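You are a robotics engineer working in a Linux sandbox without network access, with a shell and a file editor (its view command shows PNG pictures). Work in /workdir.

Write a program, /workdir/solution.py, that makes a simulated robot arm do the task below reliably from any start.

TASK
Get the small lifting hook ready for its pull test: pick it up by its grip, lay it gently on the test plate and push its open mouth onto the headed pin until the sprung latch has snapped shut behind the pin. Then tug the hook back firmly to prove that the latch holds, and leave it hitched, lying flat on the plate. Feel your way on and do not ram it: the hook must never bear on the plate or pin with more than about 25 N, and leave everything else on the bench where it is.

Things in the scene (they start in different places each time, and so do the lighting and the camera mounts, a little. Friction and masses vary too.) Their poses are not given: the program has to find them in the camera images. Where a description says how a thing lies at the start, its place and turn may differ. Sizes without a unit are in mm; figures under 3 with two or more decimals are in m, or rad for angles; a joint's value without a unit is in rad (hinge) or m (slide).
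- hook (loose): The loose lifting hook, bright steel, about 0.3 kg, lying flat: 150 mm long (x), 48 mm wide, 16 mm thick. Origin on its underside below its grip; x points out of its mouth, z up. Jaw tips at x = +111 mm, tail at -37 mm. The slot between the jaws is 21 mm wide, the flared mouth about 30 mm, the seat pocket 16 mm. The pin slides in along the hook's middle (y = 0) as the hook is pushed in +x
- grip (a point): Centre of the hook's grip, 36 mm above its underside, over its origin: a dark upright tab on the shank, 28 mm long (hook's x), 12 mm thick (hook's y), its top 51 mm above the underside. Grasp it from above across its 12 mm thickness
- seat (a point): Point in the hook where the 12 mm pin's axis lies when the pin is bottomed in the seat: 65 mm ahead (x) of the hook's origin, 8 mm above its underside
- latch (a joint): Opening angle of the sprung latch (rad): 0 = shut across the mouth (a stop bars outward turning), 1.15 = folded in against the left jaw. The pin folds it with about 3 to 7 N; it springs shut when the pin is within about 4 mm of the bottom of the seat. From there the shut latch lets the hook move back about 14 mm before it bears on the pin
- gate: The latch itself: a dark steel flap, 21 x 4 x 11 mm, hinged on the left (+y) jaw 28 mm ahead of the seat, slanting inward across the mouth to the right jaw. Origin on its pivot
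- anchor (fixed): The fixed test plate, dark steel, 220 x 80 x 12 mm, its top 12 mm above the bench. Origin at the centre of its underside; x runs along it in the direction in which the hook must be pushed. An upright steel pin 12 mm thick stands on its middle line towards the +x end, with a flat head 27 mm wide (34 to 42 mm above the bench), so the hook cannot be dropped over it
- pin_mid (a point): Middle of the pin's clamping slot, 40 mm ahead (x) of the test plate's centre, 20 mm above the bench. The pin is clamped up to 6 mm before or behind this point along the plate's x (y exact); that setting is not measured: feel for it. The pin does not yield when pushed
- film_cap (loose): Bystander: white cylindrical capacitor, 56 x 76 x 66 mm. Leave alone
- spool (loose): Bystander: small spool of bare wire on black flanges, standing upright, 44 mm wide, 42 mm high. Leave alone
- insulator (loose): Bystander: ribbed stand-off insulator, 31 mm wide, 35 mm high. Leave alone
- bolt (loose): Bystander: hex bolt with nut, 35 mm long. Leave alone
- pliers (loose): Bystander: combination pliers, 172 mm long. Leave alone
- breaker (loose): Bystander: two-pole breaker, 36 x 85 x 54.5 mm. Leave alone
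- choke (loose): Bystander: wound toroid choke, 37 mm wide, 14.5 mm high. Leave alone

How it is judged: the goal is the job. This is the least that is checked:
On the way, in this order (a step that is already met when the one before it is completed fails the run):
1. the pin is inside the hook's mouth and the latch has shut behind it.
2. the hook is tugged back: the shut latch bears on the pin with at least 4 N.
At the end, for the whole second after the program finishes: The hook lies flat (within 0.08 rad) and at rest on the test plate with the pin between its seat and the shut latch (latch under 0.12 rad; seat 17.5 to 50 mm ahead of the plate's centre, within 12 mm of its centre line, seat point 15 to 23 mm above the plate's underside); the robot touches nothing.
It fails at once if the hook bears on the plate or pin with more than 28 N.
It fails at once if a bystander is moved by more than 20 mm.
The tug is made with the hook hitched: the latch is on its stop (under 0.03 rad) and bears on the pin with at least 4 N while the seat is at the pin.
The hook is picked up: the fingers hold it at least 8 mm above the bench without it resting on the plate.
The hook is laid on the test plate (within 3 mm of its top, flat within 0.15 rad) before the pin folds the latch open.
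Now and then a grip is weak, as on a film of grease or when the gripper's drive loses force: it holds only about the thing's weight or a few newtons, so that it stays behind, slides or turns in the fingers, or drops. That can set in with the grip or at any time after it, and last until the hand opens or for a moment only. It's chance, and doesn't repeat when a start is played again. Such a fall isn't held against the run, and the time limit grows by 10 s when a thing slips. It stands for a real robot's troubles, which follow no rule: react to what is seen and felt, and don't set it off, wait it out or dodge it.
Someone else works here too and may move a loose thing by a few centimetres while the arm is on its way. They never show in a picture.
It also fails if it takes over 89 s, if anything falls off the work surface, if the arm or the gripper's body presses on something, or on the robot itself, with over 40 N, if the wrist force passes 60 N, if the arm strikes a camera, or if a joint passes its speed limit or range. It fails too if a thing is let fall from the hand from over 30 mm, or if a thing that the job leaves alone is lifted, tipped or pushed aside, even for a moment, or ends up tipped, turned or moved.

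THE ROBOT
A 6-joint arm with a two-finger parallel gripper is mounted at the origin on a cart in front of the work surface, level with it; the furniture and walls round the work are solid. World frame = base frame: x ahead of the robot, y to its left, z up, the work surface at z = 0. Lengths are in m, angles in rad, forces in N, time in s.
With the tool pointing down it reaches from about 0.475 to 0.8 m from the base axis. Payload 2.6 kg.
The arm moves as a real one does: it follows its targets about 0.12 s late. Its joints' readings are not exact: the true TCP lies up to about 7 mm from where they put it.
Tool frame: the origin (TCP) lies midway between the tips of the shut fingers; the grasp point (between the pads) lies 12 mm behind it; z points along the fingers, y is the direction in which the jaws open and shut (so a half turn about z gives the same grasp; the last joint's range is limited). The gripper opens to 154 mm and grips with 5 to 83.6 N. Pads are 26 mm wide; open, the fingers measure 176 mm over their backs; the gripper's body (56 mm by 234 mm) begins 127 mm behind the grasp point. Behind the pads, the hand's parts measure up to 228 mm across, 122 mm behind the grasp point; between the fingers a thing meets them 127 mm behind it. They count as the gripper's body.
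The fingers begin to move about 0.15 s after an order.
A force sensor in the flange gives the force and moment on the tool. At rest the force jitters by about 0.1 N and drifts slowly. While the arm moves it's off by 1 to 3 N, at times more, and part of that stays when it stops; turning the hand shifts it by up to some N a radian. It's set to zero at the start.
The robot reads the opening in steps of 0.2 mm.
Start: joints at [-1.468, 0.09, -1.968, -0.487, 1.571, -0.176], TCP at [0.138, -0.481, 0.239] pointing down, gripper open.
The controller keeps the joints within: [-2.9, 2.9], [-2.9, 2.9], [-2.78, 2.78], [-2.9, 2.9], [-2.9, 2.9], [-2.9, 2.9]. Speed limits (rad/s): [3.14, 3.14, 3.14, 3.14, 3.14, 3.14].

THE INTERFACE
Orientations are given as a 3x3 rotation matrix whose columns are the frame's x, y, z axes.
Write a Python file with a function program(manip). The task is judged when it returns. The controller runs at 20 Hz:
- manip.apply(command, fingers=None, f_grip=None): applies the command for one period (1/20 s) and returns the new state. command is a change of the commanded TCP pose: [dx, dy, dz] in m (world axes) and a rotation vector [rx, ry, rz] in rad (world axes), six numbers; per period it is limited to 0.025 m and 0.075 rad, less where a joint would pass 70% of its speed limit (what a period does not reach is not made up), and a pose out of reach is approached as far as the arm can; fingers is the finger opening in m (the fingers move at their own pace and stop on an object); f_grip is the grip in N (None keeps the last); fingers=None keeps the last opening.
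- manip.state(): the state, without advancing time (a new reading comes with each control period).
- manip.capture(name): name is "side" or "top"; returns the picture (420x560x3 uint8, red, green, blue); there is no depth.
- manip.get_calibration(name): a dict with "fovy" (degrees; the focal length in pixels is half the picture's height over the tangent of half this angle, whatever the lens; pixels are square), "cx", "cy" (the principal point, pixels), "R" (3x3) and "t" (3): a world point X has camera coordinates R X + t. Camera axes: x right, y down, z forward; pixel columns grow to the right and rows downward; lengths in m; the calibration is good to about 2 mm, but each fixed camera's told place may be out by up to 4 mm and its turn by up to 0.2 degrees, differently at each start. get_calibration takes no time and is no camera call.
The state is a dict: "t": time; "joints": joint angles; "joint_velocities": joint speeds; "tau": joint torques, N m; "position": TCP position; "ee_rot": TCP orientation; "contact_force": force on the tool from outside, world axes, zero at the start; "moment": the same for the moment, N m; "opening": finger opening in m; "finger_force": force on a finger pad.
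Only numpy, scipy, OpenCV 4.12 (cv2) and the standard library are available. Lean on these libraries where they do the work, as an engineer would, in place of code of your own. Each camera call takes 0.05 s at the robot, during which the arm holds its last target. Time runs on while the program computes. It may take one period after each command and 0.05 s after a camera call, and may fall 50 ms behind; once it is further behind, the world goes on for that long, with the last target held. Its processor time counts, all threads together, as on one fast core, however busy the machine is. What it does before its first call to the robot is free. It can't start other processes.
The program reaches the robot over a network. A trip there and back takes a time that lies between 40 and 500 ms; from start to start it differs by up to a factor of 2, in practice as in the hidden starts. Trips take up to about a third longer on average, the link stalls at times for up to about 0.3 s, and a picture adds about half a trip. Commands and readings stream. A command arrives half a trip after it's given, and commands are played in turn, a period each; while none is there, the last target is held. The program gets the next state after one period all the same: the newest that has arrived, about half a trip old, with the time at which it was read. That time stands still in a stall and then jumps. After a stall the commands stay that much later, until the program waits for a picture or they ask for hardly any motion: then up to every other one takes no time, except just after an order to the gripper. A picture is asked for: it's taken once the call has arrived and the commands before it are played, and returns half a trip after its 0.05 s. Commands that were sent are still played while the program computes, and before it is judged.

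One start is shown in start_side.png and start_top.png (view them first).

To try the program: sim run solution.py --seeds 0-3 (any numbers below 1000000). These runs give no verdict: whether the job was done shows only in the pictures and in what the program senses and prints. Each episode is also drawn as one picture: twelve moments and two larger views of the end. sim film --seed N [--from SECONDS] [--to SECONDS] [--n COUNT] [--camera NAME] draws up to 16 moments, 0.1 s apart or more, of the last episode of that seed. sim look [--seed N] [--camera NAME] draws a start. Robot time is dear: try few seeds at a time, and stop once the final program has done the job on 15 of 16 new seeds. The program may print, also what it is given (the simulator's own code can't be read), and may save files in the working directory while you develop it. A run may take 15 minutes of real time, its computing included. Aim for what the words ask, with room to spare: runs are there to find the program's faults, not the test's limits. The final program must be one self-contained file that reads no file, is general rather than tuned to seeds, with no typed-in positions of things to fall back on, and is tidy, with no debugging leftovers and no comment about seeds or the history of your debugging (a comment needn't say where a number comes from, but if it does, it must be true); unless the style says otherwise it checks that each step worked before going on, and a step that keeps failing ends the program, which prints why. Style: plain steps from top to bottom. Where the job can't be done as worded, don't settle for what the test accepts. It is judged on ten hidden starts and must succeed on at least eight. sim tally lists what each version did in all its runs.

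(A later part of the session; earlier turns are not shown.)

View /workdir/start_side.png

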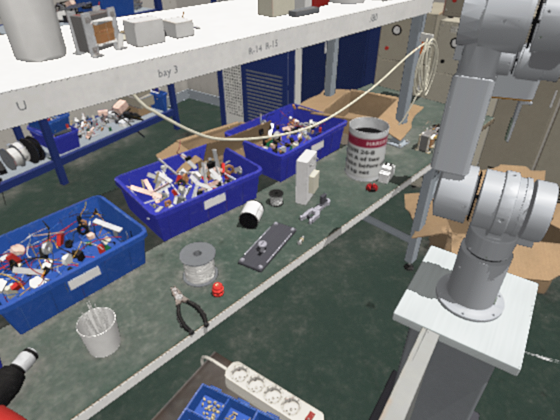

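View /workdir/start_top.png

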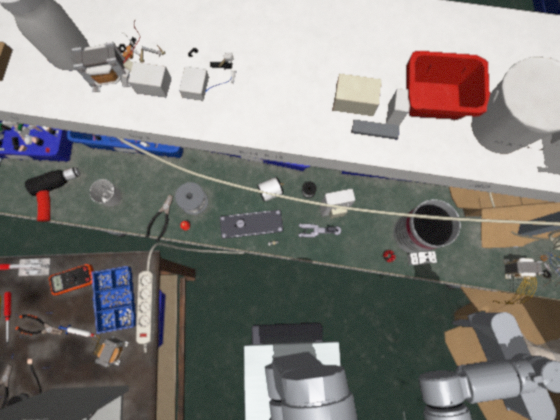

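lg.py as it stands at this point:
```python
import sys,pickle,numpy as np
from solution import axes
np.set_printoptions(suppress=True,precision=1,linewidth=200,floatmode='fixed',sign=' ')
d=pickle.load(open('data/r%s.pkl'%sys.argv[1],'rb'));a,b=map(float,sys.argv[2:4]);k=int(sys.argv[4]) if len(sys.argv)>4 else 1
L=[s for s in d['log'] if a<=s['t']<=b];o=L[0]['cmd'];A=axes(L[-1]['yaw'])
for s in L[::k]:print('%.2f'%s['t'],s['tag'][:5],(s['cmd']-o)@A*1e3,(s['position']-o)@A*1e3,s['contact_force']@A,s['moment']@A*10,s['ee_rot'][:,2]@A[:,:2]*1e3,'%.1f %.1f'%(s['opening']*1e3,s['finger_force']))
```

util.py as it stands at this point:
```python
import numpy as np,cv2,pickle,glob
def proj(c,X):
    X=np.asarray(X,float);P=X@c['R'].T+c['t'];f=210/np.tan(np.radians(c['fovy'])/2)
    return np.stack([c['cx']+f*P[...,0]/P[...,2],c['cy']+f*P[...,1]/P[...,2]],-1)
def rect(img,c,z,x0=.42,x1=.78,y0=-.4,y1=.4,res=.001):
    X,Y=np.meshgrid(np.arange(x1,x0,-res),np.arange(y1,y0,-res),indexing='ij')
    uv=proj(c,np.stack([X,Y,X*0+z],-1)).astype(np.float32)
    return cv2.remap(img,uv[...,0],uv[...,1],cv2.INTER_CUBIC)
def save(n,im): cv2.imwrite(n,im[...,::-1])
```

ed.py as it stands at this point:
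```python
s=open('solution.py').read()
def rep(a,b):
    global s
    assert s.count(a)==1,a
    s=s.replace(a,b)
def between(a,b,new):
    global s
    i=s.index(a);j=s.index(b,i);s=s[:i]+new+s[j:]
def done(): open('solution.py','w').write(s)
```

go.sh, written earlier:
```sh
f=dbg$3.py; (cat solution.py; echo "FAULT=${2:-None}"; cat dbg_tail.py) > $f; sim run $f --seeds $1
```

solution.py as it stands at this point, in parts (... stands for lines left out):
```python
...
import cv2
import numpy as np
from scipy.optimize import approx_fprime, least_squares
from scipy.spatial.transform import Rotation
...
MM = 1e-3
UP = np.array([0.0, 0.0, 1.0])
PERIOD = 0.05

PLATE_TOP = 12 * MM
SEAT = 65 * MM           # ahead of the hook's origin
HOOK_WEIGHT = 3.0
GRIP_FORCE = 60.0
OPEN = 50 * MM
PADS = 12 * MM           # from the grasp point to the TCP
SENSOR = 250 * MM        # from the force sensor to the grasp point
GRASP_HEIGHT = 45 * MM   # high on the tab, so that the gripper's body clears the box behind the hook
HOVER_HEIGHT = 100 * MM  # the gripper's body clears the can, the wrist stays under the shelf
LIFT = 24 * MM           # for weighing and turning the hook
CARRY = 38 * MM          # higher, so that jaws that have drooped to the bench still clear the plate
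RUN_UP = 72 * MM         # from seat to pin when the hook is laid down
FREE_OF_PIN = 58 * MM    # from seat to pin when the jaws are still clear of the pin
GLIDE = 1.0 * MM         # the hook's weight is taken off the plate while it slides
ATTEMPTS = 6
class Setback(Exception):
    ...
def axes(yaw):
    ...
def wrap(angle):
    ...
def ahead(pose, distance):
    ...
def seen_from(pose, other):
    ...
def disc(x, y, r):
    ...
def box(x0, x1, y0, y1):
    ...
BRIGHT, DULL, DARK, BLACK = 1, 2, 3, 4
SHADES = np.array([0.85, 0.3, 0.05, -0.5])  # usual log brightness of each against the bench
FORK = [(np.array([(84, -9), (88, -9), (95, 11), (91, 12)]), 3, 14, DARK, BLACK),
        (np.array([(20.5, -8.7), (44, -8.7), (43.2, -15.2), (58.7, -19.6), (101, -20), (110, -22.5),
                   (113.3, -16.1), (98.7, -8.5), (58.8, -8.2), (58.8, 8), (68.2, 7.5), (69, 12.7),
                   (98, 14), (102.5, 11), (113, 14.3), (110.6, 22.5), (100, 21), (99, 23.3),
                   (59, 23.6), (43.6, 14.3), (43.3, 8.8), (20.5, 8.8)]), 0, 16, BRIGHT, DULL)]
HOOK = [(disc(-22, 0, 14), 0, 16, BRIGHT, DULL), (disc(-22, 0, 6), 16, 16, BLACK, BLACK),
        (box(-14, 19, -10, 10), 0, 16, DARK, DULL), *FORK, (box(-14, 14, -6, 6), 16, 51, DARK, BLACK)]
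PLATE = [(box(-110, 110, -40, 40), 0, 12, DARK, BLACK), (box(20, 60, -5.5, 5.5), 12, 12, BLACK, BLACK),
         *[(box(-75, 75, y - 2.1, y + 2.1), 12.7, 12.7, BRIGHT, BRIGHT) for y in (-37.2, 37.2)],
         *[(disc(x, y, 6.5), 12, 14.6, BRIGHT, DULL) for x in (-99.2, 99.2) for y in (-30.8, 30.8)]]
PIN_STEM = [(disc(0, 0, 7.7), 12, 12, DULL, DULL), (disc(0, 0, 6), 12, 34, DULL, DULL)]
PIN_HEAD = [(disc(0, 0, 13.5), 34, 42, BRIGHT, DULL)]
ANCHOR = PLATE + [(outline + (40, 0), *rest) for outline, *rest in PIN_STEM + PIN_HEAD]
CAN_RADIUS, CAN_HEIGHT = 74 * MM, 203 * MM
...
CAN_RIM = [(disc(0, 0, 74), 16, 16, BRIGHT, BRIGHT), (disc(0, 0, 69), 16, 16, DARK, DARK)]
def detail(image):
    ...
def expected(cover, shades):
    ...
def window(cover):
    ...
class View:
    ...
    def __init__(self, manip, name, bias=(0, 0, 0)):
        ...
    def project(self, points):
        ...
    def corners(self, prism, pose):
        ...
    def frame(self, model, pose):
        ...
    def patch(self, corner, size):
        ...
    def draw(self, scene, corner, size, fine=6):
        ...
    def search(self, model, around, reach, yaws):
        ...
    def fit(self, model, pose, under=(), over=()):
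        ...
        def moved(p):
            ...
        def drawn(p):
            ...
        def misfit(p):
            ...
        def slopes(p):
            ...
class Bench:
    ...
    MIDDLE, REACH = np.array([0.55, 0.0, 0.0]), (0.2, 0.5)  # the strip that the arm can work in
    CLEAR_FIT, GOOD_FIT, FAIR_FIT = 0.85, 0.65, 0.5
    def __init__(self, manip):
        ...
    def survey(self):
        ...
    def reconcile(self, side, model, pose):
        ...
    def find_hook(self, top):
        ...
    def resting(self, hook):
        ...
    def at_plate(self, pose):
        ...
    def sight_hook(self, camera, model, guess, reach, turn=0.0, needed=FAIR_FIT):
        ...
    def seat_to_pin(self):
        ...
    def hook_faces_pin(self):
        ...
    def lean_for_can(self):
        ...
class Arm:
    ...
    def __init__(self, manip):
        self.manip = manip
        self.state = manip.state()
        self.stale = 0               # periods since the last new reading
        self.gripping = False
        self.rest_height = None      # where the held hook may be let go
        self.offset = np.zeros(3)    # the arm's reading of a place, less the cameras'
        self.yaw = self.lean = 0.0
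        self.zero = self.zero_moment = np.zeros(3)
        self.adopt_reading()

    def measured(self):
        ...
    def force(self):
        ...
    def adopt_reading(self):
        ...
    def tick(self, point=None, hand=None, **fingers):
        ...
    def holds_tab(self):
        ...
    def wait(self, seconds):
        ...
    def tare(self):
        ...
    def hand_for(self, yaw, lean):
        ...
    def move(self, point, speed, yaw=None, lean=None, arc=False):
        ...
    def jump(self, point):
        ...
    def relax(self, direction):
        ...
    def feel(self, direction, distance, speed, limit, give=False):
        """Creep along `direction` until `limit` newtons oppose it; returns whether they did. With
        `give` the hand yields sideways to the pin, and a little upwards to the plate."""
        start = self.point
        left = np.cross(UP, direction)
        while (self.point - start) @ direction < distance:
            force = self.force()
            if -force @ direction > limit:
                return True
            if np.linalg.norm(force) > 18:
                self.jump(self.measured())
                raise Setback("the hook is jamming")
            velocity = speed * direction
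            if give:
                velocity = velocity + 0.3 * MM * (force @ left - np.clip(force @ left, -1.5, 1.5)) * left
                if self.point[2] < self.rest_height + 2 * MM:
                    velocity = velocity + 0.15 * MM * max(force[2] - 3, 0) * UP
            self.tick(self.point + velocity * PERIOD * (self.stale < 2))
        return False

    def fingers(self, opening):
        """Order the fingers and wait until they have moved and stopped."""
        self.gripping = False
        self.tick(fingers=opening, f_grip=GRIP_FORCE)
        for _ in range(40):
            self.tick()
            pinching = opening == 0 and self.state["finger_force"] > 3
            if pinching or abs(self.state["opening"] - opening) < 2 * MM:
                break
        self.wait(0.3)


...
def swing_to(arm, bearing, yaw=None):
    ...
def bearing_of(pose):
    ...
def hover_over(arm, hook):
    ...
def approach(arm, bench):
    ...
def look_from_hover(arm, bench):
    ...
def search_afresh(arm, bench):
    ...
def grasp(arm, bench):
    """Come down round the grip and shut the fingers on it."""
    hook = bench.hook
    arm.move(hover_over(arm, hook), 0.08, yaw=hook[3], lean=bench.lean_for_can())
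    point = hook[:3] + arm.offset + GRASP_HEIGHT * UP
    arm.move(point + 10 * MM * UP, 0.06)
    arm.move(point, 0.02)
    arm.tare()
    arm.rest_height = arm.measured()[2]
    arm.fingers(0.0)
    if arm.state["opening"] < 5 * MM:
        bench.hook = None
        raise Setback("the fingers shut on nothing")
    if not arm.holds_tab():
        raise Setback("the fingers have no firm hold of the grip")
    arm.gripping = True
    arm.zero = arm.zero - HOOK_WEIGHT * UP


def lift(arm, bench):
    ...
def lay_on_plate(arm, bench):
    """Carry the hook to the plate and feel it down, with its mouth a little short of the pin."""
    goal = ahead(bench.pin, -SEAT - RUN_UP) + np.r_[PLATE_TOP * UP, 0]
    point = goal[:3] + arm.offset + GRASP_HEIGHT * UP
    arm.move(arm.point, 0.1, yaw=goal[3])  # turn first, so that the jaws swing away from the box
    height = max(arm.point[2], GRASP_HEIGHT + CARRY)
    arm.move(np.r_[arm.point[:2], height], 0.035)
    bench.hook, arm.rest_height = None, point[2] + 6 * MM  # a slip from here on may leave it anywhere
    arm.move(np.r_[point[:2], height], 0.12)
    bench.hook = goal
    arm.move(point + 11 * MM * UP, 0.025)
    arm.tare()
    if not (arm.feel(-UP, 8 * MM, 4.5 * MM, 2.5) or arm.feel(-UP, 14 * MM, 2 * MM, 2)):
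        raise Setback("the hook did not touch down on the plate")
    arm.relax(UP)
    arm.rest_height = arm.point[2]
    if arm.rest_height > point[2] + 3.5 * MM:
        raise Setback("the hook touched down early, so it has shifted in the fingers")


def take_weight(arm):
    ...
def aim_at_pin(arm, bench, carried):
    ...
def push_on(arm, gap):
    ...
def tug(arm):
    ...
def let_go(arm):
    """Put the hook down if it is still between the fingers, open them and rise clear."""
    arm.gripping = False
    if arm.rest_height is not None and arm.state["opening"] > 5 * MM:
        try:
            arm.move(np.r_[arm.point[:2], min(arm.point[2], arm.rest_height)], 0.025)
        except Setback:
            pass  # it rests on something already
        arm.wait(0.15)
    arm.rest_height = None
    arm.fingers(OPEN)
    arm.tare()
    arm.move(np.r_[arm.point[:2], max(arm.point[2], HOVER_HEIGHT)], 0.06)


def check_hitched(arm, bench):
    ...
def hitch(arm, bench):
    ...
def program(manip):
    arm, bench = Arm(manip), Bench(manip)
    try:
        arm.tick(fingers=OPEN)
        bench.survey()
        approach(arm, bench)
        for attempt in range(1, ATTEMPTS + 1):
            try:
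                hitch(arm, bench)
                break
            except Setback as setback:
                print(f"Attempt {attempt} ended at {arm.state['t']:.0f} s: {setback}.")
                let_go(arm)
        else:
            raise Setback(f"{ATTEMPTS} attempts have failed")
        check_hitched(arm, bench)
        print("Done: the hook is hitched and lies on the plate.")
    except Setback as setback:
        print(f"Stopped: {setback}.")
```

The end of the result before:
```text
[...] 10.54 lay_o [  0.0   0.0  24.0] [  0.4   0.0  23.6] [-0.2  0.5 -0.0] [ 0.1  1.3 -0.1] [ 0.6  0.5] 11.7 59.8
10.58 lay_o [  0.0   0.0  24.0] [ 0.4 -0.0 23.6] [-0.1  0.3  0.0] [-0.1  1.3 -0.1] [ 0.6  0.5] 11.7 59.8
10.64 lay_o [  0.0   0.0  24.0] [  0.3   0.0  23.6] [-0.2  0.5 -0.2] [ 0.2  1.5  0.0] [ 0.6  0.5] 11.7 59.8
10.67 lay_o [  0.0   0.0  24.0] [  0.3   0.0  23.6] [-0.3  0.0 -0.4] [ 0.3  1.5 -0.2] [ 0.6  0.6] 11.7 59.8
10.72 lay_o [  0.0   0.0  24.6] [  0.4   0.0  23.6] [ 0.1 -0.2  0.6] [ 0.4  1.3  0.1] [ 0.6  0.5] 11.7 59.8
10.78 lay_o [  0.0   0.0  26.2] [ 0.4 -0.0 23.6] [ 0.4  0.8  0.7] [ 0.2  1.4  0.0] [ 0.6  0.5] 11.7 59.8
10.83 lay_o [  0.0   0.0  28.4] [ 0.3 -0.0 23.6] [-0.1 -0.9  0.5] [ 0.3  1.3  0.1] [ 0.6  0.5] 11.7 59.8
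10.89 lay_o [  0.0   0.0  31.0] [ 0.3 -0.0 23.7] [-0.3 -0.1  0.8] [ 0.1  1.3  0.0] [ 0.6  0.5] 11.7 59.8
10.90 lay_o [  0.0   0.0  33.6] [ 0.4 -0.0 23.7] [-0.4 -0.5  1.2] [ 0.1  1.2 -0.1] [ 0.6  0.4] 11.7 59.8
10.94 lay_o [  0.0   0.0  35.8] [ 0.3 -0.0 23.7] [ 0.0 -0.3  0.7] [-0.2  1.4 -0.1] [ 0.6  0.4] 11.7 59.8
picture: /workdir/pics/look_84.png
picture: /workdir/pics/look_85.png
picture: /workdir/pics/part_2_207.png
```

```bash
cd /workdir; (cat solution.py; echo "FAULT=None
def lift(arm,bench):
    arm.wait(.5);View(arm.manip,'side');raise SystemExit
def let_go(arm):
    arm.wait(.5);View(arm.manip,'side');raise KeyError"; cat dbg_tail.py) > dbg.py; sim run dbg.py --seeds 207 | cut -c1-200; f=$(ls -t data/r*.pkl | head -1 | grep -o '[0-9]*'); python3 lg.py $f 6.8 11 2; python3 - <<E
from util import *
d=pickle.load(open('data/r$f.pkl','rb'));P=d['pics']
a=rect(P[0][1]['top'],d['cal']['top'],.166,x0=.45,x1=.70,y0=-.32,y1=0,res=.0005).copy()
for x in np.arange(.46,.7,.02):cv2.putText(a,'%d'%round(x*1e3),(0,int((.7-x)/.0005)+4),0,.4,(255,255,0))
cv2.circle(a,(int(.154/.0005),int((.7-.5193)/.0005)),4,(255,0,0),-1)
z=lambda im:cv2.resize(im[130:230,260:360],(500,500),interpolation=cv2.INTER_CUBIC)
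save('o.png',(np.hstack([a,z(P[1][1]['side']),z(P[-1][1]['side'])])/255)**.7*255)
E
```

View /workdir/o.png

```text
seed 207: stopped at 10.44 s: the program stopped with an error, or used up its computing time (10.44 s, 0.78 s of it while the program computed)
  peaks (forces smoothed over 0.04 s; joint_speed as a share of its limit): {'wrist_N': 7.0, 'joint_speed': 0.31}; upsets: ['hook was moved 16 mm at 3.5 s']
  printed:
      4.8 approach 0.84 0.72 0.95 0.42 0.88 0.95 0.88 hook [ 502.8 -156.2    0.    73.4] hand-hook [  0.   0. 100.] dyaw 0.000 gap [254.   33.7] bias [2.  5.1 0. ] [2.9 4.4 0. ] lean 0.00
      5.8 look_from_hover 0.91 hook [ 518.9 -153.7    0.    73.6] hand-hook [ -9.   13.9 103.7] dyaw 0.005 gap [247.2  47. ]
      9.2 grasp hook [ 518.9 -153.7    0.    73.6] hand-hook [ 0.  0. 45.] dyaw 0.000 gap [247.2  47. ] F [-3.  -4.9 -6. ] [2.3 5.2 5.1]
      9.7 lift W 3.00 lever 0.0
    log 3350
seed 207 drawn, picture: /workdir/pics/film_35_207.png
1 run
6.84 grasp [ 0.0  0.0  0.0] [-0.6 -3.5 32.4] [-0.5  0.3  1.7] [-0.3  0.1  0.0] [-1.3 -5.4] 49.9 0.0
6.94 grasp [ 0.0  0.0 -3.6] [-0.4 -2.3 24.0] [-1.4  1.5  0.3] [ 0.7  0.2 -0.1] [-0.7 -3.1] 49.9 0.0
7.06 grasp [ 0.0  0.0 -4.4] [-0.1 -0.7 13.1] [-0.5  0.9 -0.1] [ 0.6  0.3 -0.2] [ 0.0  0.3] 49.9 0.0
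7.17 grasp [ 0.0  0.0 -6.0] [ 0.0 -0.2  4.8] [-0.6  1.3  0.1] [ 0.7  0.1 -0.1] [ 0.3  1.2] 49.9 0.0
7.25 grasp [ 0.0  0.0 -8.5] [ 0.1 -0.1  0.1] [-0.9  0.5 -0.6] [ 0.5  0.1 -0.0] [ 0.3  1.1] 49.9 0.0
7.33 grasp [  0.0   0.0 -11.1] [ 0.1  0.1 -2.8] [-1.1  0.8 -0.4] [ 0.6  0.2  0.0] [ 0.3  1.4] 49.9 0.0
7.46 grasp [  0.0   0.0 -13.3] [ 0.0 -0.4 -4.3] [-1.2  0.5  0.1] [ 0.5  0.1 -0.1] [ 0.0 -0.5] 49.9 0.0
7.56 grasp [  0.0   0.0 -14.2] [-0.0 -0.7 -5.6] [-1.1  1.1 -0.4] [ 0.6  0.1 -0.1] [-0.1 -1.5] 49.9 0.0
7.63 grasp [  0.0   0.0 -14.2] [ 0.0 -0.4 -7.6] [-1.1  0.9 -0.5] [ 0.6  0.2 -0.0] [-0.0 -0.9] 49.9 0.0
7.75 grasp [  0.0   0.0 -14.2] [  0.1  -0.1 -10.9] [-1.0  1.7  0.4] [ 0.2  0.0 -0.1] [ 0.2 -0.0] 49.9 0.6
7.85 grasp [  0.0   0.0 -14.2] [ -0.2  -0.3 -12.8] [-2.1  3.4  2.8] [ 2.7  1.3 -0.2] [-0.5 -0.5] 49.9 1.5
7.96 grasp [  0.0   0.0 -14.2] [ -0.3  -0.2 -13.8] [-2.8  4.4  3.8] [ 3.7  1.6 -0.3] [-0.6 -0.5] 49.9 2.1
8.05 grasp [  0.0   0.0 -14.2] [ -0.3  -0.3 -13.9] [-2.8  5.2  4.2] [ 4.3  1.5 -0.2] [-0.7 -0.8] 49.9 2.4
8.16 grasp [  0.0   0.0 -14.2] [ -0.3  -0.3 -13.9] [-2.7  5.0  5.1] [ 4.2  1.4 -0.2] [-0.7 -0.8] 49.9 2.4
8.26 grasp [  0.0   0.0 -14.2] [ -0.3  -0.3 -13.9] [-3.0  4.9  4.8] [ 4.1  1.5 -0.1] [-0.7 -0.8] 49.9 2.4
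8.35 grasp [  0.0   0.0 -14.2] [ -0.3  -0.3 -13.9] [ 0.1  0.1 -0.1] [ 4.2  1.4 -0.3] [-0.7 -0.8] 49.9 2.4
8.46 grasp [  0.0   0.0 -14.2] [ -0.3  -0.3 -13.9] [ 0.1 -0.0 -0.1] [ 4.1  1.5 -0.2] [-0.7 -0.8] 49.9 2.4
8.51 grasp [  0.0   0.0 -14.2] [ -0.3  -0.3 -13.9] [-0.0  0.1 -0.1] [ 4.2  1.5 -0.3] [-0.7 -0.8] 49.9 2.4
8.64 grasp [  0.0   0.0 -14.2] [ -0.3  -0.3 -13.9] [ 0.1  0.1 -0.1] [ 4.2  1.4 -0.2] [-0.7 -0.8] 49.9 2.4
8.75 grasp [  0.0   0.0 -14.2] [ -0.3  -0.3 -13.9] [-0.1 -3.7 -2.8] [ 1.2  2.1 -0.7] [-0.7 -0.7] 49.6 0.4
8.83 grasp [  0.0   0.0 -14.2] [  0.7   0.2 -14.5] [ 2.1 -3.6 -5.8] [ 1.3 -0.2 -0.1] [ 1.8  0.7] 36.5 0.0
8.95 grasp [  0.0   0.0 -14.2] [  0.4  -0.1 -14.3] [ 0.6 -4.8 -4.3] [-0.7  1.6 -3.0] [ 1.2 -0.3] 11.7 59.9
9.06 grasp [  0.0   0.0 -14.2] [  0.6  -0.2 -14.3] [ 2.2 -3.9 -4.0] [ 1.8 -0.9 -0.1] [ 1.8 -0.2] 11.7 59.9
9.16 grasp [  0.0   0.0 -14.2] [  0.6  -0.2 -14.3] [ 2.2 -4.1 -4.6] [ 0.9 -0.6 -0.2] [ 1.8 -0.2] 11.7 59.9
9.25 grasp [  0.0   0.0 -14.2] [  0.6  -0.2 -14.3] [ 1.9 -4.1 -4.6] [ 1.0 -0.4 -0.1] [ 1.7 -0.2] 11.7 59.9
9.36 lift [  0.0   0.0 -14.2] [  0.6  -0.2 -14.3] [ 2.0 -4.0 -1.3] [ 1.0 -0.4 -0.2] [ 1.7 -0.2] 11.7 59.9
9.45 lift [  0.0   0.0 -14.2] [  0.6  -0.2 -14.3] [ 2.1 -4.3 -1.5] [ 1.0 -0.3 -0.2] [ 1.7 -0.2] 11.7 59.9
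9.56 lift [  0.0   0.0 -14.2] [  0.6  -0.2 -14.3] [ 2.3 -4.2 -1.5] [ 1.0 -0.4 -0.2] [ 1.7 -0.2] 11.7 59.9
9.64 lift [  0.0   0.0 -14.2] [  0.6  -0.2 -14.3] [ 2.3 -4.0 -1.4] [ 0.9 -0.4 -0.2] [ 1.7 -0.2] 11.7 59.9
9.72 lift [  0.0   0.0 -14.2] [  0.6  -0.2 -14.3] [ 2.2 -4.3 -1.4] [ 1.0 -0.3 -0.2] [ 1.7 -0.2] 11.7 59.9
[ WARN:0@0.465] global loadsave.cpp:1063 imwrite_ Unsupported depth image for selected encoder is fallbacked to CV_8U.
```

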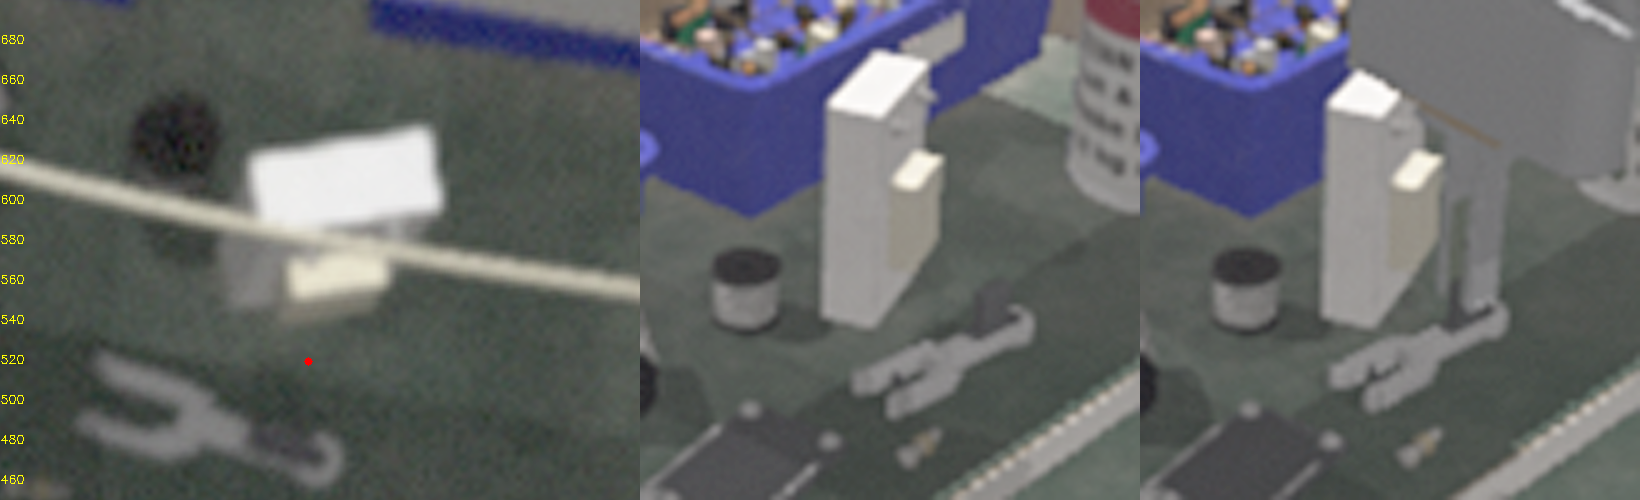

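```bash
cd /workdir; python3 - <<'E'
from ed import *
rep("GRIP_FORCE = 60.0\nOPEN = 50 * MM\n","""GRIP_FORCE = 60.0
OPENING_FORCE = 10.0     # a finger that opens against something must not force it
NARROW, WIDE = 34 * MM, 50 * MM  # openings; narrow, the fingers fit between the hook and the box
""")
rep("PADS = 12 * MM ","HAND_OFFSET = 3 * MM     # measured: the hand is usually this much further out than the cameras say\nPADS = 12 * MM ")
rep('''        self.rest_height = None      # where the held hook may be let go
        self.offset = np.zeros(3)    # the arm's reading of a place, less the cameras'
''','''        self.opening = NARROW
        self.hold = GRASP_HEIGHT     # height of the grasp point above the held hook's underside
        self.rest_height = None      # where the held hook may be let go
        self.offset = np.array([-HAND_OFFSET, 0, 0])  # the arm's reading of a place, less the cameras'
''')
between("    def fingers(self","\n\n# -----",'''    def fingers(self, opening, force):
        """Order the fingers and wait until they are there, or on the hook's grip."""
        self.gripping = False
        self.tick(fingers=opening, f_grip=force)
        for _ in range(40):
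            self.tick()
            if abs(self.state["opening"] - opening) < (14 if opening == 0 else 2) * MM:
                break
        self.wait(0.3)
''')
between("    arm.move(point + 10 * MM * UP, 0.06)",'''    if arm.state["opening"] < 5 * MM:
        bench.hook''','''    arm.move(point + 23 * MM * UP, 0.06)
    arm.tare()
    if arm.feel(-UP, 23 * MM, 9 * MM, 4):
        left = axes(arm.yaw)[:, 1]
        sideways = arm.force() @ left
        arm.jump(arm.measured() + MM * UP)
        if arm.point[2] > point[2] + 10 * MM:  # too high to take hold
            if abs(sideways) > 1.5:
                arm.offset = arm.offset + 5 * MM * np.sign(sideways) * left
                raise Setback("a finger rubs against something beside the hook")
            arm.opening = WIDE
            raise Setback("a finger has landed on top of the grip")
    arm.rest_height, arm.hold = arm.point[2], arm.point[2] - hook[2]
    arm.fingers(0.0, GRIP_FORCE)
''')
rep("point = goal[:3] + arm.offset + GRASP_HEIGHT * UP","point = goal[:3] + arm.offset + arm.hold * UP")
rep("max(arm.point[2], GRASP_HEIGHT + CARRY)","max(arm.point[2], arm.hold + CARRY)")
rep("arm.fingers(OPEN)","arm.fingers(arm.opening, OPENING_FORCE)")
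rep("arm.tick(fingers=OPEN)","arm.tick(fingers=arm.opening)")
rep("while (self.point - start) @ direction < distance:","while (self.point - start) @ direction < distance - speed * PERIOD / 2:")
done()
E
sed -n 14,42p solution.py; sh go.sh 207,31
```

```text
UP = np.array([0.0, 0.0, 1.0])
PERIOD = 0.05

PLATE_TOP = 12 * MM
SEAT = 65 * MM           # ahead of the hook's origin
HOOK_WEIGHT = 3.0
GRIP_FORCE = 60.0
OPENING_FORCE = 10.0     # a finger that opens against something must not force it
NARROW, WIDE = 34 * MM, 50 * MM  # openings; narrow, the fingers fit between the hook and the box
HAND_OFFSET = 3 * MM     # measured: the hand is usually this much further out than the cameras say
PADS = 12 * MM           # from the grasp point to the TCP
SENSOR = 250 * MM        # from the force sensor to the grasp point
GRASP_HEIGHT = 45 * MM   # high on the tab, so that the gripper's body clears the box behind the hook
HOVER_HEIGHT = 100 * MM  # the gripper's body clears the can, the wrist stays under the shelf
LIFT = 24 * MM           # for weighing and turning the hook
CARRY = 38 * MM          # higher, so that jaws that have drooped to the bench still clear the plate
RUN_UP = 72 * MM         # from seat to pin when the hook is laid down
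FREE_OF_PIN = 58 * MM    # from seat to pin when the jaws are still clear of the pin
GLIDE = 1.0 * MM         # the hook's weight is taken off the plate while it slides
ATTEMPTS = 6


class Setback(Exception):
    """A step did not work."""


def axes(yaw):
    c, s = np.cos(yaw), np.sin(yaw)
    return np.array([[c, -s, 0], [s, c, 0], [0, 0, 1]])
seed 207: ran (48.53 s, 1.09 s of it while the program computed)
  peaks (forces smoothed over 0.04 s; joint_speed as a share of its limit): {'wrist_N': 11.76, 'joint_speed': 0.31}; upsets: ['hook was moved 16 mm at 3.6 s']
  printed:
      4.9 approach 0.84 0.72 0.95 0.42 0.88 0.95 0.88 hook [ 502.8 -156.2    0.    73.4] hand-hook [ -0.9   2.9 100. ] dyaw 0.000 gap [254.   33.7] bias [2.  5.1 0. ] [2.9 4.4 0. ] lean 0.00
      6.0 look_from_hover 0.93 hook [ 519.2 -153.8    0.    73.8] hand-hook [ -9.9  17.1 103.7] dyaw 0.007 gap [247.3  46.7]
     11.1 grasp hook [ 519.2 -153.8    0.    73.8] hand-hook [-0.8  2.9 45. ] dyaw 0.000 gap [247.3  46.7] F [-1.6 -0.6 -2. ] [0.7 2.3 2.2]
     12.5 lift W 3.44 lever 32.5
     20.3 lay_on_plate hook [559.   22.2  12.   88.9] hand-hook [-0.1  3.  44.7] dyaw 0.000 gap [72. -0.] F [-1.9 -1.7 -1.1] [1.9 1.  2.9]
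     21.6 take_weight  F [-0.3 -1.8 -0.2] [0.5 1.6 7.7]
     24.4 aim_at_pin 0.88 hook [557.2  21.4  12.   88.7] hand-hook [15.3 -0.8 45.7] dyaw -0.002 gap [72.8 -1.5]
     37.5 push_on gap 58.0 moved [55.5  2.2 -0.2] F [-8.2 -0.6 -0.6] [2.5 4.  1.6]
    The latch held 10.5 N after 15 mm of play.
     43.8 tug gap  moved [-15.4  -0.7   0.8] F [-9.8 -3.1 -1.4] [10.6  1.8  4.3]
     46.3 let_go  F [-0.6 -2.3 -2.4] [8.9 1.1 3.8]
     46.5 check_hitched 0.88 hook [559.2  82.5  12.   89. ] hand-hook [ 1.5  2.  88. ] dyaw 0.002 gap [11.7 -1.1]
    Done: the hook is hitched and lies on the plate.
    log 3412
seed 31: ran (51.39 s, 0.83 s of it while the program computed)
  peaks (forces smoothed over 0.04 s; joint_speed as a share of its limit): {'wrist_N': 13.36, 'joint_speed': 0.25}; upsets: ['hook was moved 18 mm at 3.4 s']
  printed:
      4.7 approach 0.86 0.74 0.94 0.64 0.92 0.96 0.91 hook [ 518.9 -275.7    0.    91.7] hand-hook [  0.1   3.  100. ] dyaw 0.000 gap [327.1 -65.5] bias [-6.1 -3.4  0. ] [-5.4 -3.1  0. ] lean 0.00
      5.9 look_from_hover 0.97 hook [ 521.  -257.9    0.    92.5] hand-hook [-20.    5.3 103.7] dyaw 0.013 gap [308.5 -67.8]
     11.3 grasp hook [ 521.  -257.9    0.    92.5] hand-hook [ 0.1  3.  45. ] dyaw 0.000 gap [308.5 -67.8] F [-1.4 -0.8 -1.9] [1.5 1.5 1.5]
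     13.0 lift W 4.10 lever 35.5
     21.2 lay_on_plate hook [564.2 -18.5  12.   86.5] hand-hook [-0.2  3.  45. ] dyaw 0.000 gap [72. -0.] F [-1.7 -1.5 -1.4] [0.9 1.4 2.4]
     23.3 take_weight  F [-0.3 -1.3 -0.5] [0.5 1.7 9.9]
     26.1 aim_at_pin 0.88 hook [566.9 -15.7  12.   87.5] hand-hook [ 8.   7.4 46. ] dyaw 0.017 gap [69.1  0.3]
     40.0 push_on gap 58.0 moved [58.1  2.7  0.6] F [-8.4 -1.2 -1.3] [1.5 4.1 2.2]
    The latch held 12.3 N after 15 mm of play.
     46.5 tug gap  moved [-15.3  -0.8   0.7] F [-10.3  -3.5  -1.8] [12.3  0.6  5.6]
     49.0 let_go  F [-0.9 -2.7 -2.2] [9.6 1.5 3.9]
     49.3 check_hitched 0.90 hook [568.2  44.3  12.   87.5] hand-hook [-2.1  7.2 88. ] dyaw 0.017 gap [ 9.  -1.1]
    Done: the hook is hitched and lies on the plate.
    log 3413
seed 31 drawn, picture: /workdir/pics/film_37_31.png
seed 207 drawn, picture: /workdir/pics/film_37_207.png
2 run
```

```bash
cd /workdir; sim run solution.py --seeds 300-303 | grep -v drawn; sim run solution.py --seeds 304-307 | grep -v drawn
```

```text
seed 300: ran (50.66 s, 1.06 s of it while the program computed)
  peaks (forces smoothed over 0.04 s; joint_speed as a share of its limit): {'wrist_N': 11.59, 'joint_speed': 0.3}; upsets: ['hook was moved 15 mm at 3.7 s']
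  printed:
    The latch held 10.5 N after 15 mm of play.
    Done: the hook is hitched and lies on the plate.
seed 301: ran (51.95 s, 1.03 s of it while the program computed)
  peaks (forces smoothed over 0.04 s; joint_speed as a share of its limit): {'wrist_N': 12.15, 'joint_speed': 0.34}; upsets: ['hook was moved 23 mm at 3.5 s']
  printed:
    The latch held 10.6 N after 15 mm of play.
    Done: the hook is hitched and lies on the plate.
seed 302: ran (52.31 s, 0.82 s of it while the program computed)
  peaks (forces smoothed over 0.04 s; joint_speed as a share of its limit): {'wrist_N': 13.07, 'joint_speed': 0.28}; upsets: ['hook was moved 35 mm at 3.4 s']
  printed:
    The latch held 11.6 N after 15 mm of play.
    Done: the hook is hitched and lies on the plate.
seed 303: ran (49.76 s, 0.97 s of it while the program computed)
  peaks (forces smoothed over 0.04 s; joint_speed as a share of its limit): {'wrist_N': 11.9, 'joint_speed': 0.35}
  printed:
    The latch held 10.7 N after 15 mm of play.
    Done: the hook is hitched and lies on the plate.
4 run
seed 304: ran (51.05 s, 0.95 s of it while the program computed)
  peaks (forces smoothed over 0.04 s; joint_speed as a share of its limit): {'wrist_N': 12.34, 'joint_speed': 0.31}
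  printed:
    The latch held 10.8 N after 15 mm of play.
    Done: the hook is hitched and lies on the plate.
seed 305: ran (52.04 s, 0.95 s of it while the program computed)
  peaks (forces smoothed over 0.04 s; joint_speed as a share of its limit): {'wrist_N': 13.36, 'joint_speed': 0.39}; upsets: ['hook was moved 32 mm at 3.4 s']
  printed:
    The latch held 12.2 N after 15 mm of play.
    Done: the hook is hitched and lies on the plate.
seed 306: ran (53.56 s, 0.92 s of it while the program computed)
  peaks (forces smoothed over 0.04 s; joint_speed as a share of its limit): {'wrist_N': 13.32, 'joint_speed': 0.33}; upsets: ['hook was moved 31 mm at 3.8 s']
  printed:
    The latch held 11.8 N after 16 mm of play.
    Done: the hook is hitched and lies on the plate.
seed 307: ran (54.5 s, 1.03 s of it while the program computed)
  peaks (forces smoothed over 0.04 s; joint_speed as a share of its limit): {'wrist_N': 11.75, 'joint_speed': 0.41}
  printed:
    The latch held 12.0 N after 15 mm of play.
    Done: the hook is hitched and lies on the plate.
4 run
```

```bash
cd /workdir; sim run solution.py --seeds 308-311 | grep -v drawn; sim run solution.py --seeds 312-315 | grep -v drawn; python3 - <<'E'
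import cv2,glob,numpy as np
I=[]
for s in range(300,316):
    a=cv2.imread(glob.glob(f'pics/film_*_{s}.png')[0])[845:1015,780:1040];a=cv2.resize(a,None,fx=1.9,fy=1.9,interpolation=cv2.INTER_CUBIC);a=((a/255)**.75*255).astype(np.uint8);cv2.putText(a,str(s),(5,18),0,.6,(0,255,255),2);I.append(a)
cv2.imwrite('o.png',np.vstack([np.hstack(I[i:i+4]) for i in range(0,16,4)]))
E
```

View /workdir/o.png

```text
seed 308: ran (49.71 s, 0.8 s of it while the program computed)
  peaks (forces smoothed over 0.04 s; joint_speed as a share of its limit): {'wrist_N': 11.58, 'joint_speed': 0.42}; upsets: ['hook was moved 21 mm at 2.8 s']
  printed:
    The latch held 10.5 N after 16 mm of play.
    Done: the hook is hitched and lies on the plate.
seed 309: ran (53.93 s, 1.23 s of it while the program computed)
  peaks (forces smoothed over 0.04 s; joint_speed as a share of its limit): {'wrist_N': 13.23, 'joint_speed': 0.4}
  printed:
    The latch held 12.2 N after 15 mm of play.
    Done: the hook is hitched and lies on the plate.
seed 310: ran (50.37 s, 1.27 s of it while the program computed)
  peaks (forces smoothed over 0.04 s; joint_speed as a share of its limit): {'wrist_N': 11.0, 'joint_speed': 0.28}
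  printed:
    The latch held 11.0 N after 16 mm of play.
    Done: the hook is hitched and lies on the plate.
seed 311: ran (51.31 s, 1.14 s of it while the program computed)
  peaks (forces smoothed over 0.04 s; joint_speed as a share of its limit): {'wrist_N': 12.39, 'joint_speed': 0.37}
  printed:
    The latch held 10.9 N after 15 mm of play.
    Done: the hook is hitched and lies on the plate.
4 run
seed 312: ran (49.52 s, 1.03 s of it while the program computed)
  peaks (forces smoothed over 0.04 s; joint_speed as a share of its limit): {'wrist_N': 11.69, 'joint_speed': 0.35}; upsets: ['hook was moved 31 mm at 3.4 s']
  printed:
    The latch held 10.2 N after 15 mm of play.
    Done: the hook is hitched and lies on the plate.
seed 313: ran (54.03 s, 1.15 s of it while the program computed)
  peaks (forces smoothed over 0.04 s; joint_speed as a share of its limit): {'wrist_N': 12.84, 'joint_speed': 0.34}; upsets: ['hook was moved 16 mm at 4.0 s']
  printed:
    The latch held 11.4 N after 16 mm of play.
    Done: the hook is hitched and lies on the plate.
seed 314: ran (50.2 s, 1.18 s of it while the program computed)
  peaks (forces smoothed over 0.04 s; joint_speed as a share of its limit): {'wrist_N': 12.25, 'joint_speed': 0.28}; upsets: ['hook was moved 18 mm at 3.6 s']
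  printed:
    The latch held 11.3 N after 15 mm of play.
    Done: the hook is hitched and lies on the plate.
seed 315: ran (53.17 s, 1.1 s of it while the program computed)
  peaks (forces smoothed over 0.04 s; joint_speed as a share of its limit): {'wrist_N': 12.32, 'joint_speed': 0.36}
  printed:
    The latch held 10.7 N after 16 mm of play.
    Done: the hook is hitched and lies on the plate.
4 run
```

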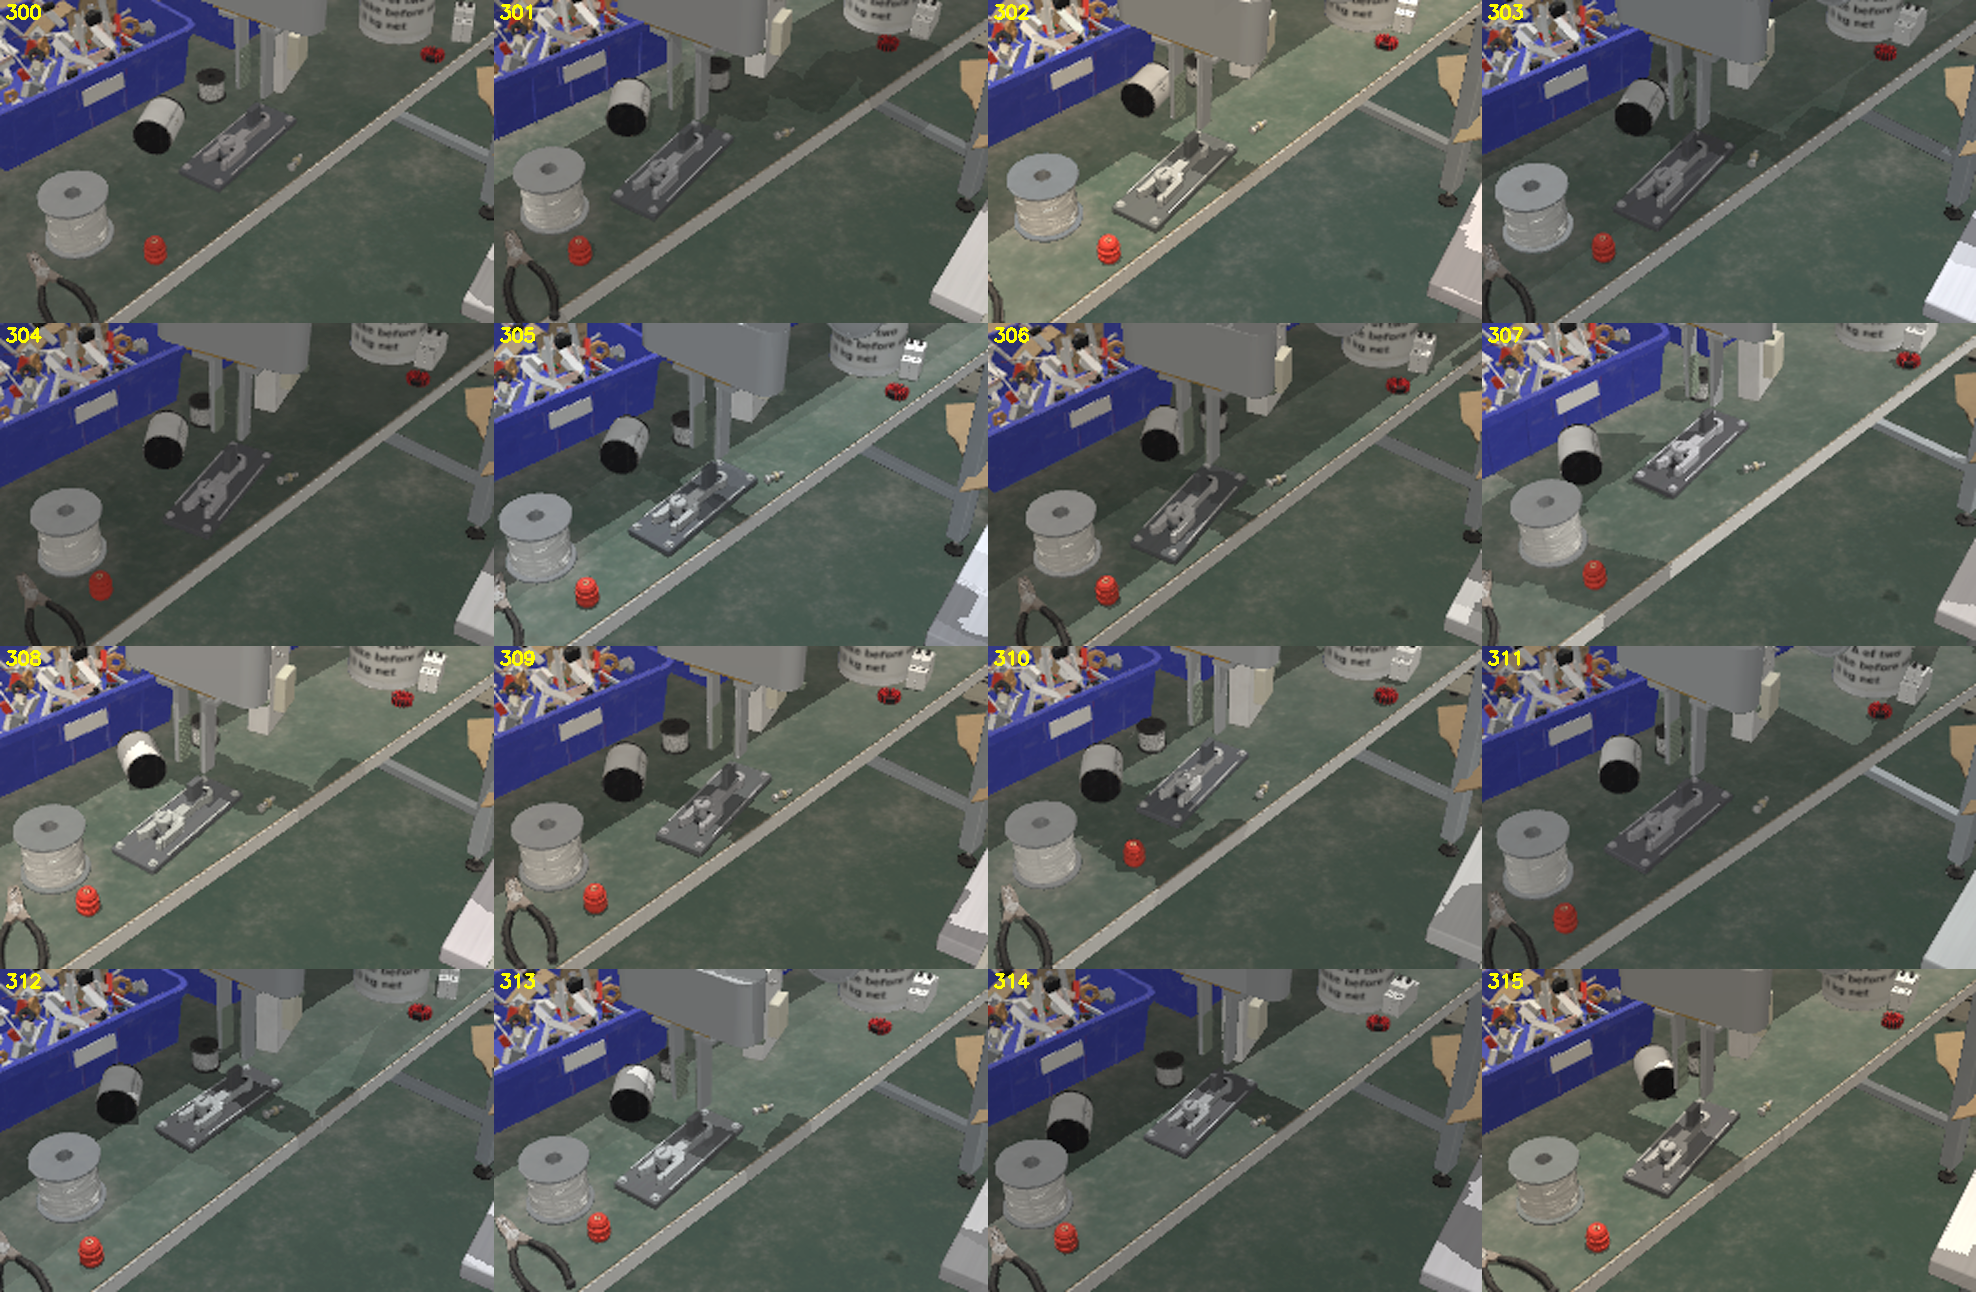

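```bash
cd /workdir; sh go.sh 10 "('tug',lambda a,n:n>40,.0126,0)" a | cut -c1-170; sh go.sh 105 "('lay_on_plate',lambda a,n:a.point[1]>-.11,.025,0)" b | cut -c1-170; sim tally | tail -25; grep -n -i "seed\|debug\|pickle\|open(" solution.py
```

```text
seed 10: ran (77.45 s, 1.12 s of it while the program computed)
  peaks (forces smoothed over 0.04 s; joint_speed as a share of its limit): {'wrist_N': 13.54, 'joint_speed': 0.5}
  printed:
      4.5 approach 0.89 0.78 0.98 0.52 0.91 0.97 0.87 hook [ 460.5 -320.1    0.    37.8] hand-hook [ -2.4   1.8 100. ] dyaw 0.000 gap [268.5 286.1] bias [-1.3  4.8  0. ] 
      5.9 look_from_hover 0.91 hook [ 460.6 -318.8    0.    36.9] hand-hook [ -4.3  -1.  103.7] dyaw -0.014 gap [263.6 289.9]
     11.9 grasp hook [ 460.6 -318.8    0.    36.9] hand-hook [-2.4  1.8 45. ] dyaw 0.000 gap [263.6 289.9] F [-1.1 -0.9 -1.5] [2.2 1.8 1.6]
     14.0 lift W 3.53 lever 36.9
     23.6 lay_on_plate hook [537.2 -26.2  12.   85. ] hand-hook [-0.3  3.  45.4] dyaw 0.000 gap [72.  0.] F [-3.4 -1.4 -2. ] [1.  2.3 2.7]
     25.0 take_weight  F [-0.5 -1.3 -0.3] [0.9 1.4 8.4]
     28.1 aim_at_pin 0.68 hook [539.3 -23.8  12.   87.1] hand-hook [ 8.4  4.6 46.4] dyaw 0.036 gap [69.5 -3. ]
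     42.7 push_on gap 58.0 moved [60.2  2.2  2. ] F [-8.3 -1.4 -3.3] [3.8 4.4 0.5]
       FAULT at 44.7833 [537.1  36.7  58.4]
     50.5 tug gap  moved [-28.1   0.3  -1. ] F [-11.4  -0.7  -3.3] [1.7 2.2 1.8]
    Attempt 1 ended at 51 s: the tug did not prove the latch (1.0 N after 28 mm).
     53.2 let_go  F [-0.4 -0.8 -1.4] [1.3 0.8 2. ]
     54.6 look_from_hover 0.81 hook [542.8  37.1  12.   86.8] hand-hook [-21.    5.7  87.8] dyaw 0.031 gap [ 8.5 -2.2]
     60.4 grasp hook [542.8  37.1  12.   86.8] hand-hook [ 0.2  5.1 45. ] dyaw 0.000 gap [ 8.5 -2.2] F [-1.1 -3.4 -4.1] [2.  1.7 2.7]
     60.7 take_weight  F [-0.1 -3.6  0.2] [ 0.3 -3.   0.5]
     61.0 aim_at_pin 0.75 hook [540.6  36.2  12.   85.8] hand-hook [ 1.2  3.  46. ] dyaw -0.017 gap [ 9.6 -3.1]
     65.5 push_on gap 9.5 moved [ 8.4 -3.1  0.5] F [-8.4 -8.9 -0.7] [-0.8  2.5  3.1]
    The latch held 11.7 N after 17 mm of play.
     72.3 tug gap  moved [-16.8  -1.4   0.6] F [-10.4  -4.2  -2.3] [12.1  2.7  4.1]
     75.0 let_go  F [-0.8 -3.2 -2.2] [11.3  0.4  3.2]
     75.1 check_hitched 0.74 hook [547.7  33.   12.   88.4] hand-hook [ 2.3  5.8 88. ] dyaw 0.028 gap [12.3  0.7]
    Done: the hook is hitched and lies on the plate.
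    log 3782
seed 10 drawn, picture: /workdir/pics/film_54_10.png
1 run
seed 105: ran (90.26 s, 1.57 s of it while the program computed)
  peaks (forces smoothed over 0.04 s; joint_speed as a share of its limit): {'wrist_N': 19.34, 'joint_speed': 0.41}; upsets: ['hook was moved 29 mm at 3.5 s']
  printed:
      4.2 approach 0.84 0.72 0.94 0.74 0.91 0.97 0.91 hook [ 452.3 -276.2    0.    54.5] hand-hook [ -1.7   2.4 100. ] dyaw 0.000 gap [352.2 154.6] bias [-2.8 -6.8  0. ] 
      5.4 look_from_hover 0.95 hook [ 474.5 -257.6    0.    54.6] hand-hook [-31.3   8.3 103.8] dyaw 0.001 gap [324.5 161.3]
     10.6 grasp hook [ 474.5 -257.6    0.    54.6] hand-hook [-1.7  2.4 45. ] dyaw 0.000 gap [324.5 161.3] F [-1.3 -3.7 -0.8] [0.8 0.4 1.6]
     12.4 lift W 3.94 lever 27.1
       FAULT at 14.9333 [ 520.7 -103.5   83. ]
     15.5 lay_on_plate  F [-0.4 -0.4 -1.4] [1.8 2.8 2. ]
    Attempt 1 ended at 15 s: the grip gave way.
     18.4 let_go  F [-0.5 -0.3 -1.6] [3.9 2.6 6.3]
     23.3 approach 0.93 hook [537.9 -82.4   0.   86.9] hand-hook [ -0.2   3.  100. ] dyaw 0.000 gap [172.  -18.1] bias [-2.8 -6.8  0. ] [-1.8 -7.   0. ] lean 0.00
     24.4 look_from_hover 0.87 hook [540.6 -82.5   0.   88.9] hand-hook [-0.2  5.9 99.8] dyaw 0.033 gap [171.3 -23.3]
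     24.4 search_afresh hook [537.9 -82.4   0.   86.9] hand-hook [-0.2  3.1 99.8] dyaw 0.000 gap [172.  -18.1]
     29.6 grasp hook [537.9 -82.4   0.   86.9] hand-hook [-0.2  3.  45. ] dyaw 0.000 gap [172.  -18.1] F [-1.4 -0.5 -1.3] [0.6 1.9 1.2]
     31.1 lift W 4.07 lever 23.6
     39.0 lay_on_plate hook [562.   16.4  12.   87.2] hand-hook [-0.1  3.  42.9] dyaw 0.000 gap [72.  0.] F [-1.6 -0.8 -0.6] [1.6 1.1 2.6]
     40.4 take_weight  F [-0.9 -1.6 -0.7] [-0.1  1.   7.2]
     44.5 aim_at_pin 0.84 hook [564.9  10.1  12.   84.1] hand-hook [25.8 13.  43.9] dyaw -0.055 gap [77.8 11.1]
     48.1 push_on gap 58.0 moved [ 7.7 -0.2  1. ] F [-12.9  -4.6  -4.4] [0.4 0.6 0.6]
    Attempt 2 ended at 48 s: the hook is blocked short of its seat.
     50.7 let_go  F [-15.3  -2.3  -5.2] [6.1 6.1 1. ]
     51.9 look_from_hover 0.84 hook [560.7  44.8  12.   88.1] hand-hook [-2.5  5.4 88. ] dyaw 0.015 gap [43.7 -4.3]
     57.0 grasp hook [560.7  44.8  12.   88.1] hand-hook [ 0.1  6.2 45. ] dyaw 0.000 gap [43.7 -4.3] F [-0.7 -1.4 -1.9] [0.9 1.3 2.4]
    Attempt 3 ended at 57 s: the fingers have no firm hold of the grip.
     59.6 let_go  F [-1.2 -0.6 -1.6] [0.7 0.9 0.5]
     60.8 look_from_hover 0.84 hook [559.8  44.5  12.   88.7] hand-hook [ 0.5  5.7 87.7] dyaw 0.011 gap [43.9 -6.4]
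     65.8 grasp hook [559.8  44.5  12.   88.7] hand-hook [ 0.2  6.2 45. ] dyaw 0.000 gap [43.9 -6.4] F [-0.8 -1.7 -1.3] [0.9 1.8 3.6]
     67.0 take_weight  F [-0.4 -1.4 -0.7] [ 0.3 -0.1  3.3]
     67.3 aim_at_pin 0.89 hook [558.8  43.8  12.   89. ] hand-hook [ 0.9  5.3 46. ] dyaw 0.005 gap [44.7 -7.8]
     79.1 push_on gap 44.7 moved [45.3 -5.2 -0.8] F [-8.3 -5.6 -1.6] [1.6 0.7 1.1]
    The latch held 11.0 N after 15 mm of play.
     85.4 tug gap  moved [-15.5  -0.6   0.7] F [-9.8 -3.7 -2.6] [11.   1.2  2.4]
     88.0 let_go  F [-0.6 -3.1 -2.6] [9.4 0.4 2.9]
     88.2 check_hitched 0.91 hook [564.8  80.   12.   89.2] hand-hook [ 1.3  6.2 88. ] dyaw 0.009 gap [ 8.3 -2.8]
    Done: the hook is hitched and lies on the plate.
    log 3805
seed 105 drawn, picture: /workdir/pics/film_55_105.png
1 run
versions 1-8: 17 runs
version 9, dbg.py: 4 runs, on seeds 100-103; peak wrist force 13 N, highest fall 1 mm, largest shift of a thing to be left alone 0 mm
version 10, dbga.py: 1 runs, on seeds 104; peak wrist force 12 N, highest fall 0 mm, largest shift of a thing to be left alone 0 mm
version 11, dbgb.py: 1 runs, on seeds 105; peak wrist force 12 N, highest fall 25 mm, largest shift of a thing to be left alone 0 mm
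version 12, dbgc.py: 1 runs, on seeds 106; peak wrist force 12 N, highest fall 0 mm, largest shift of a thing to be left alone 0 mm
version 13, dbgd.py: 1 runs, on seeds 107; peak wrist force 12 N, highest fall 29 mm, largest shift of a thing to be left alone 0 mm
version 14, solution.py: 8 runs, on seeds 200-207; peak wrist force 63 N, highest fall 1 mm, largest shift of a thing to be left alone 0 mm
version 15, dbg.py: 1 runs, on seeds 207; peak wrist force 60 N, highest fall 0 mm, largest shift of a thing to be left alone 0 mm
version 16, dbg.py: 1 runs, on seeds 207; peak wrist force 7 N, highest fall 0 mm, largest shift of a thing to be left alone 0 mm
version 17, dbg.py: 2 runs, on seeds 31,207; peak wrist force 13 N, highest fall 0 mm, largest shift of a thing to be left alone 0 mm
version 18, solution.py as it stands: 16 runs, on seeds 300-315; peak wrist force 13 N, highest fall 0 mm, largest shift of a thing to be left alone 0 mm
version 19, dbga.py: 1 runs, on seeds 10; peak wrist force 14 N, highest fall 0 mm, largest shift of a thing to be left alone 0 mm
version 20, dbgb.py: 1 runs, on seeds 105; peak wrist force 19 N, highest fall 17 mm, largest shift of a thing to be left alone 0 mm
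```

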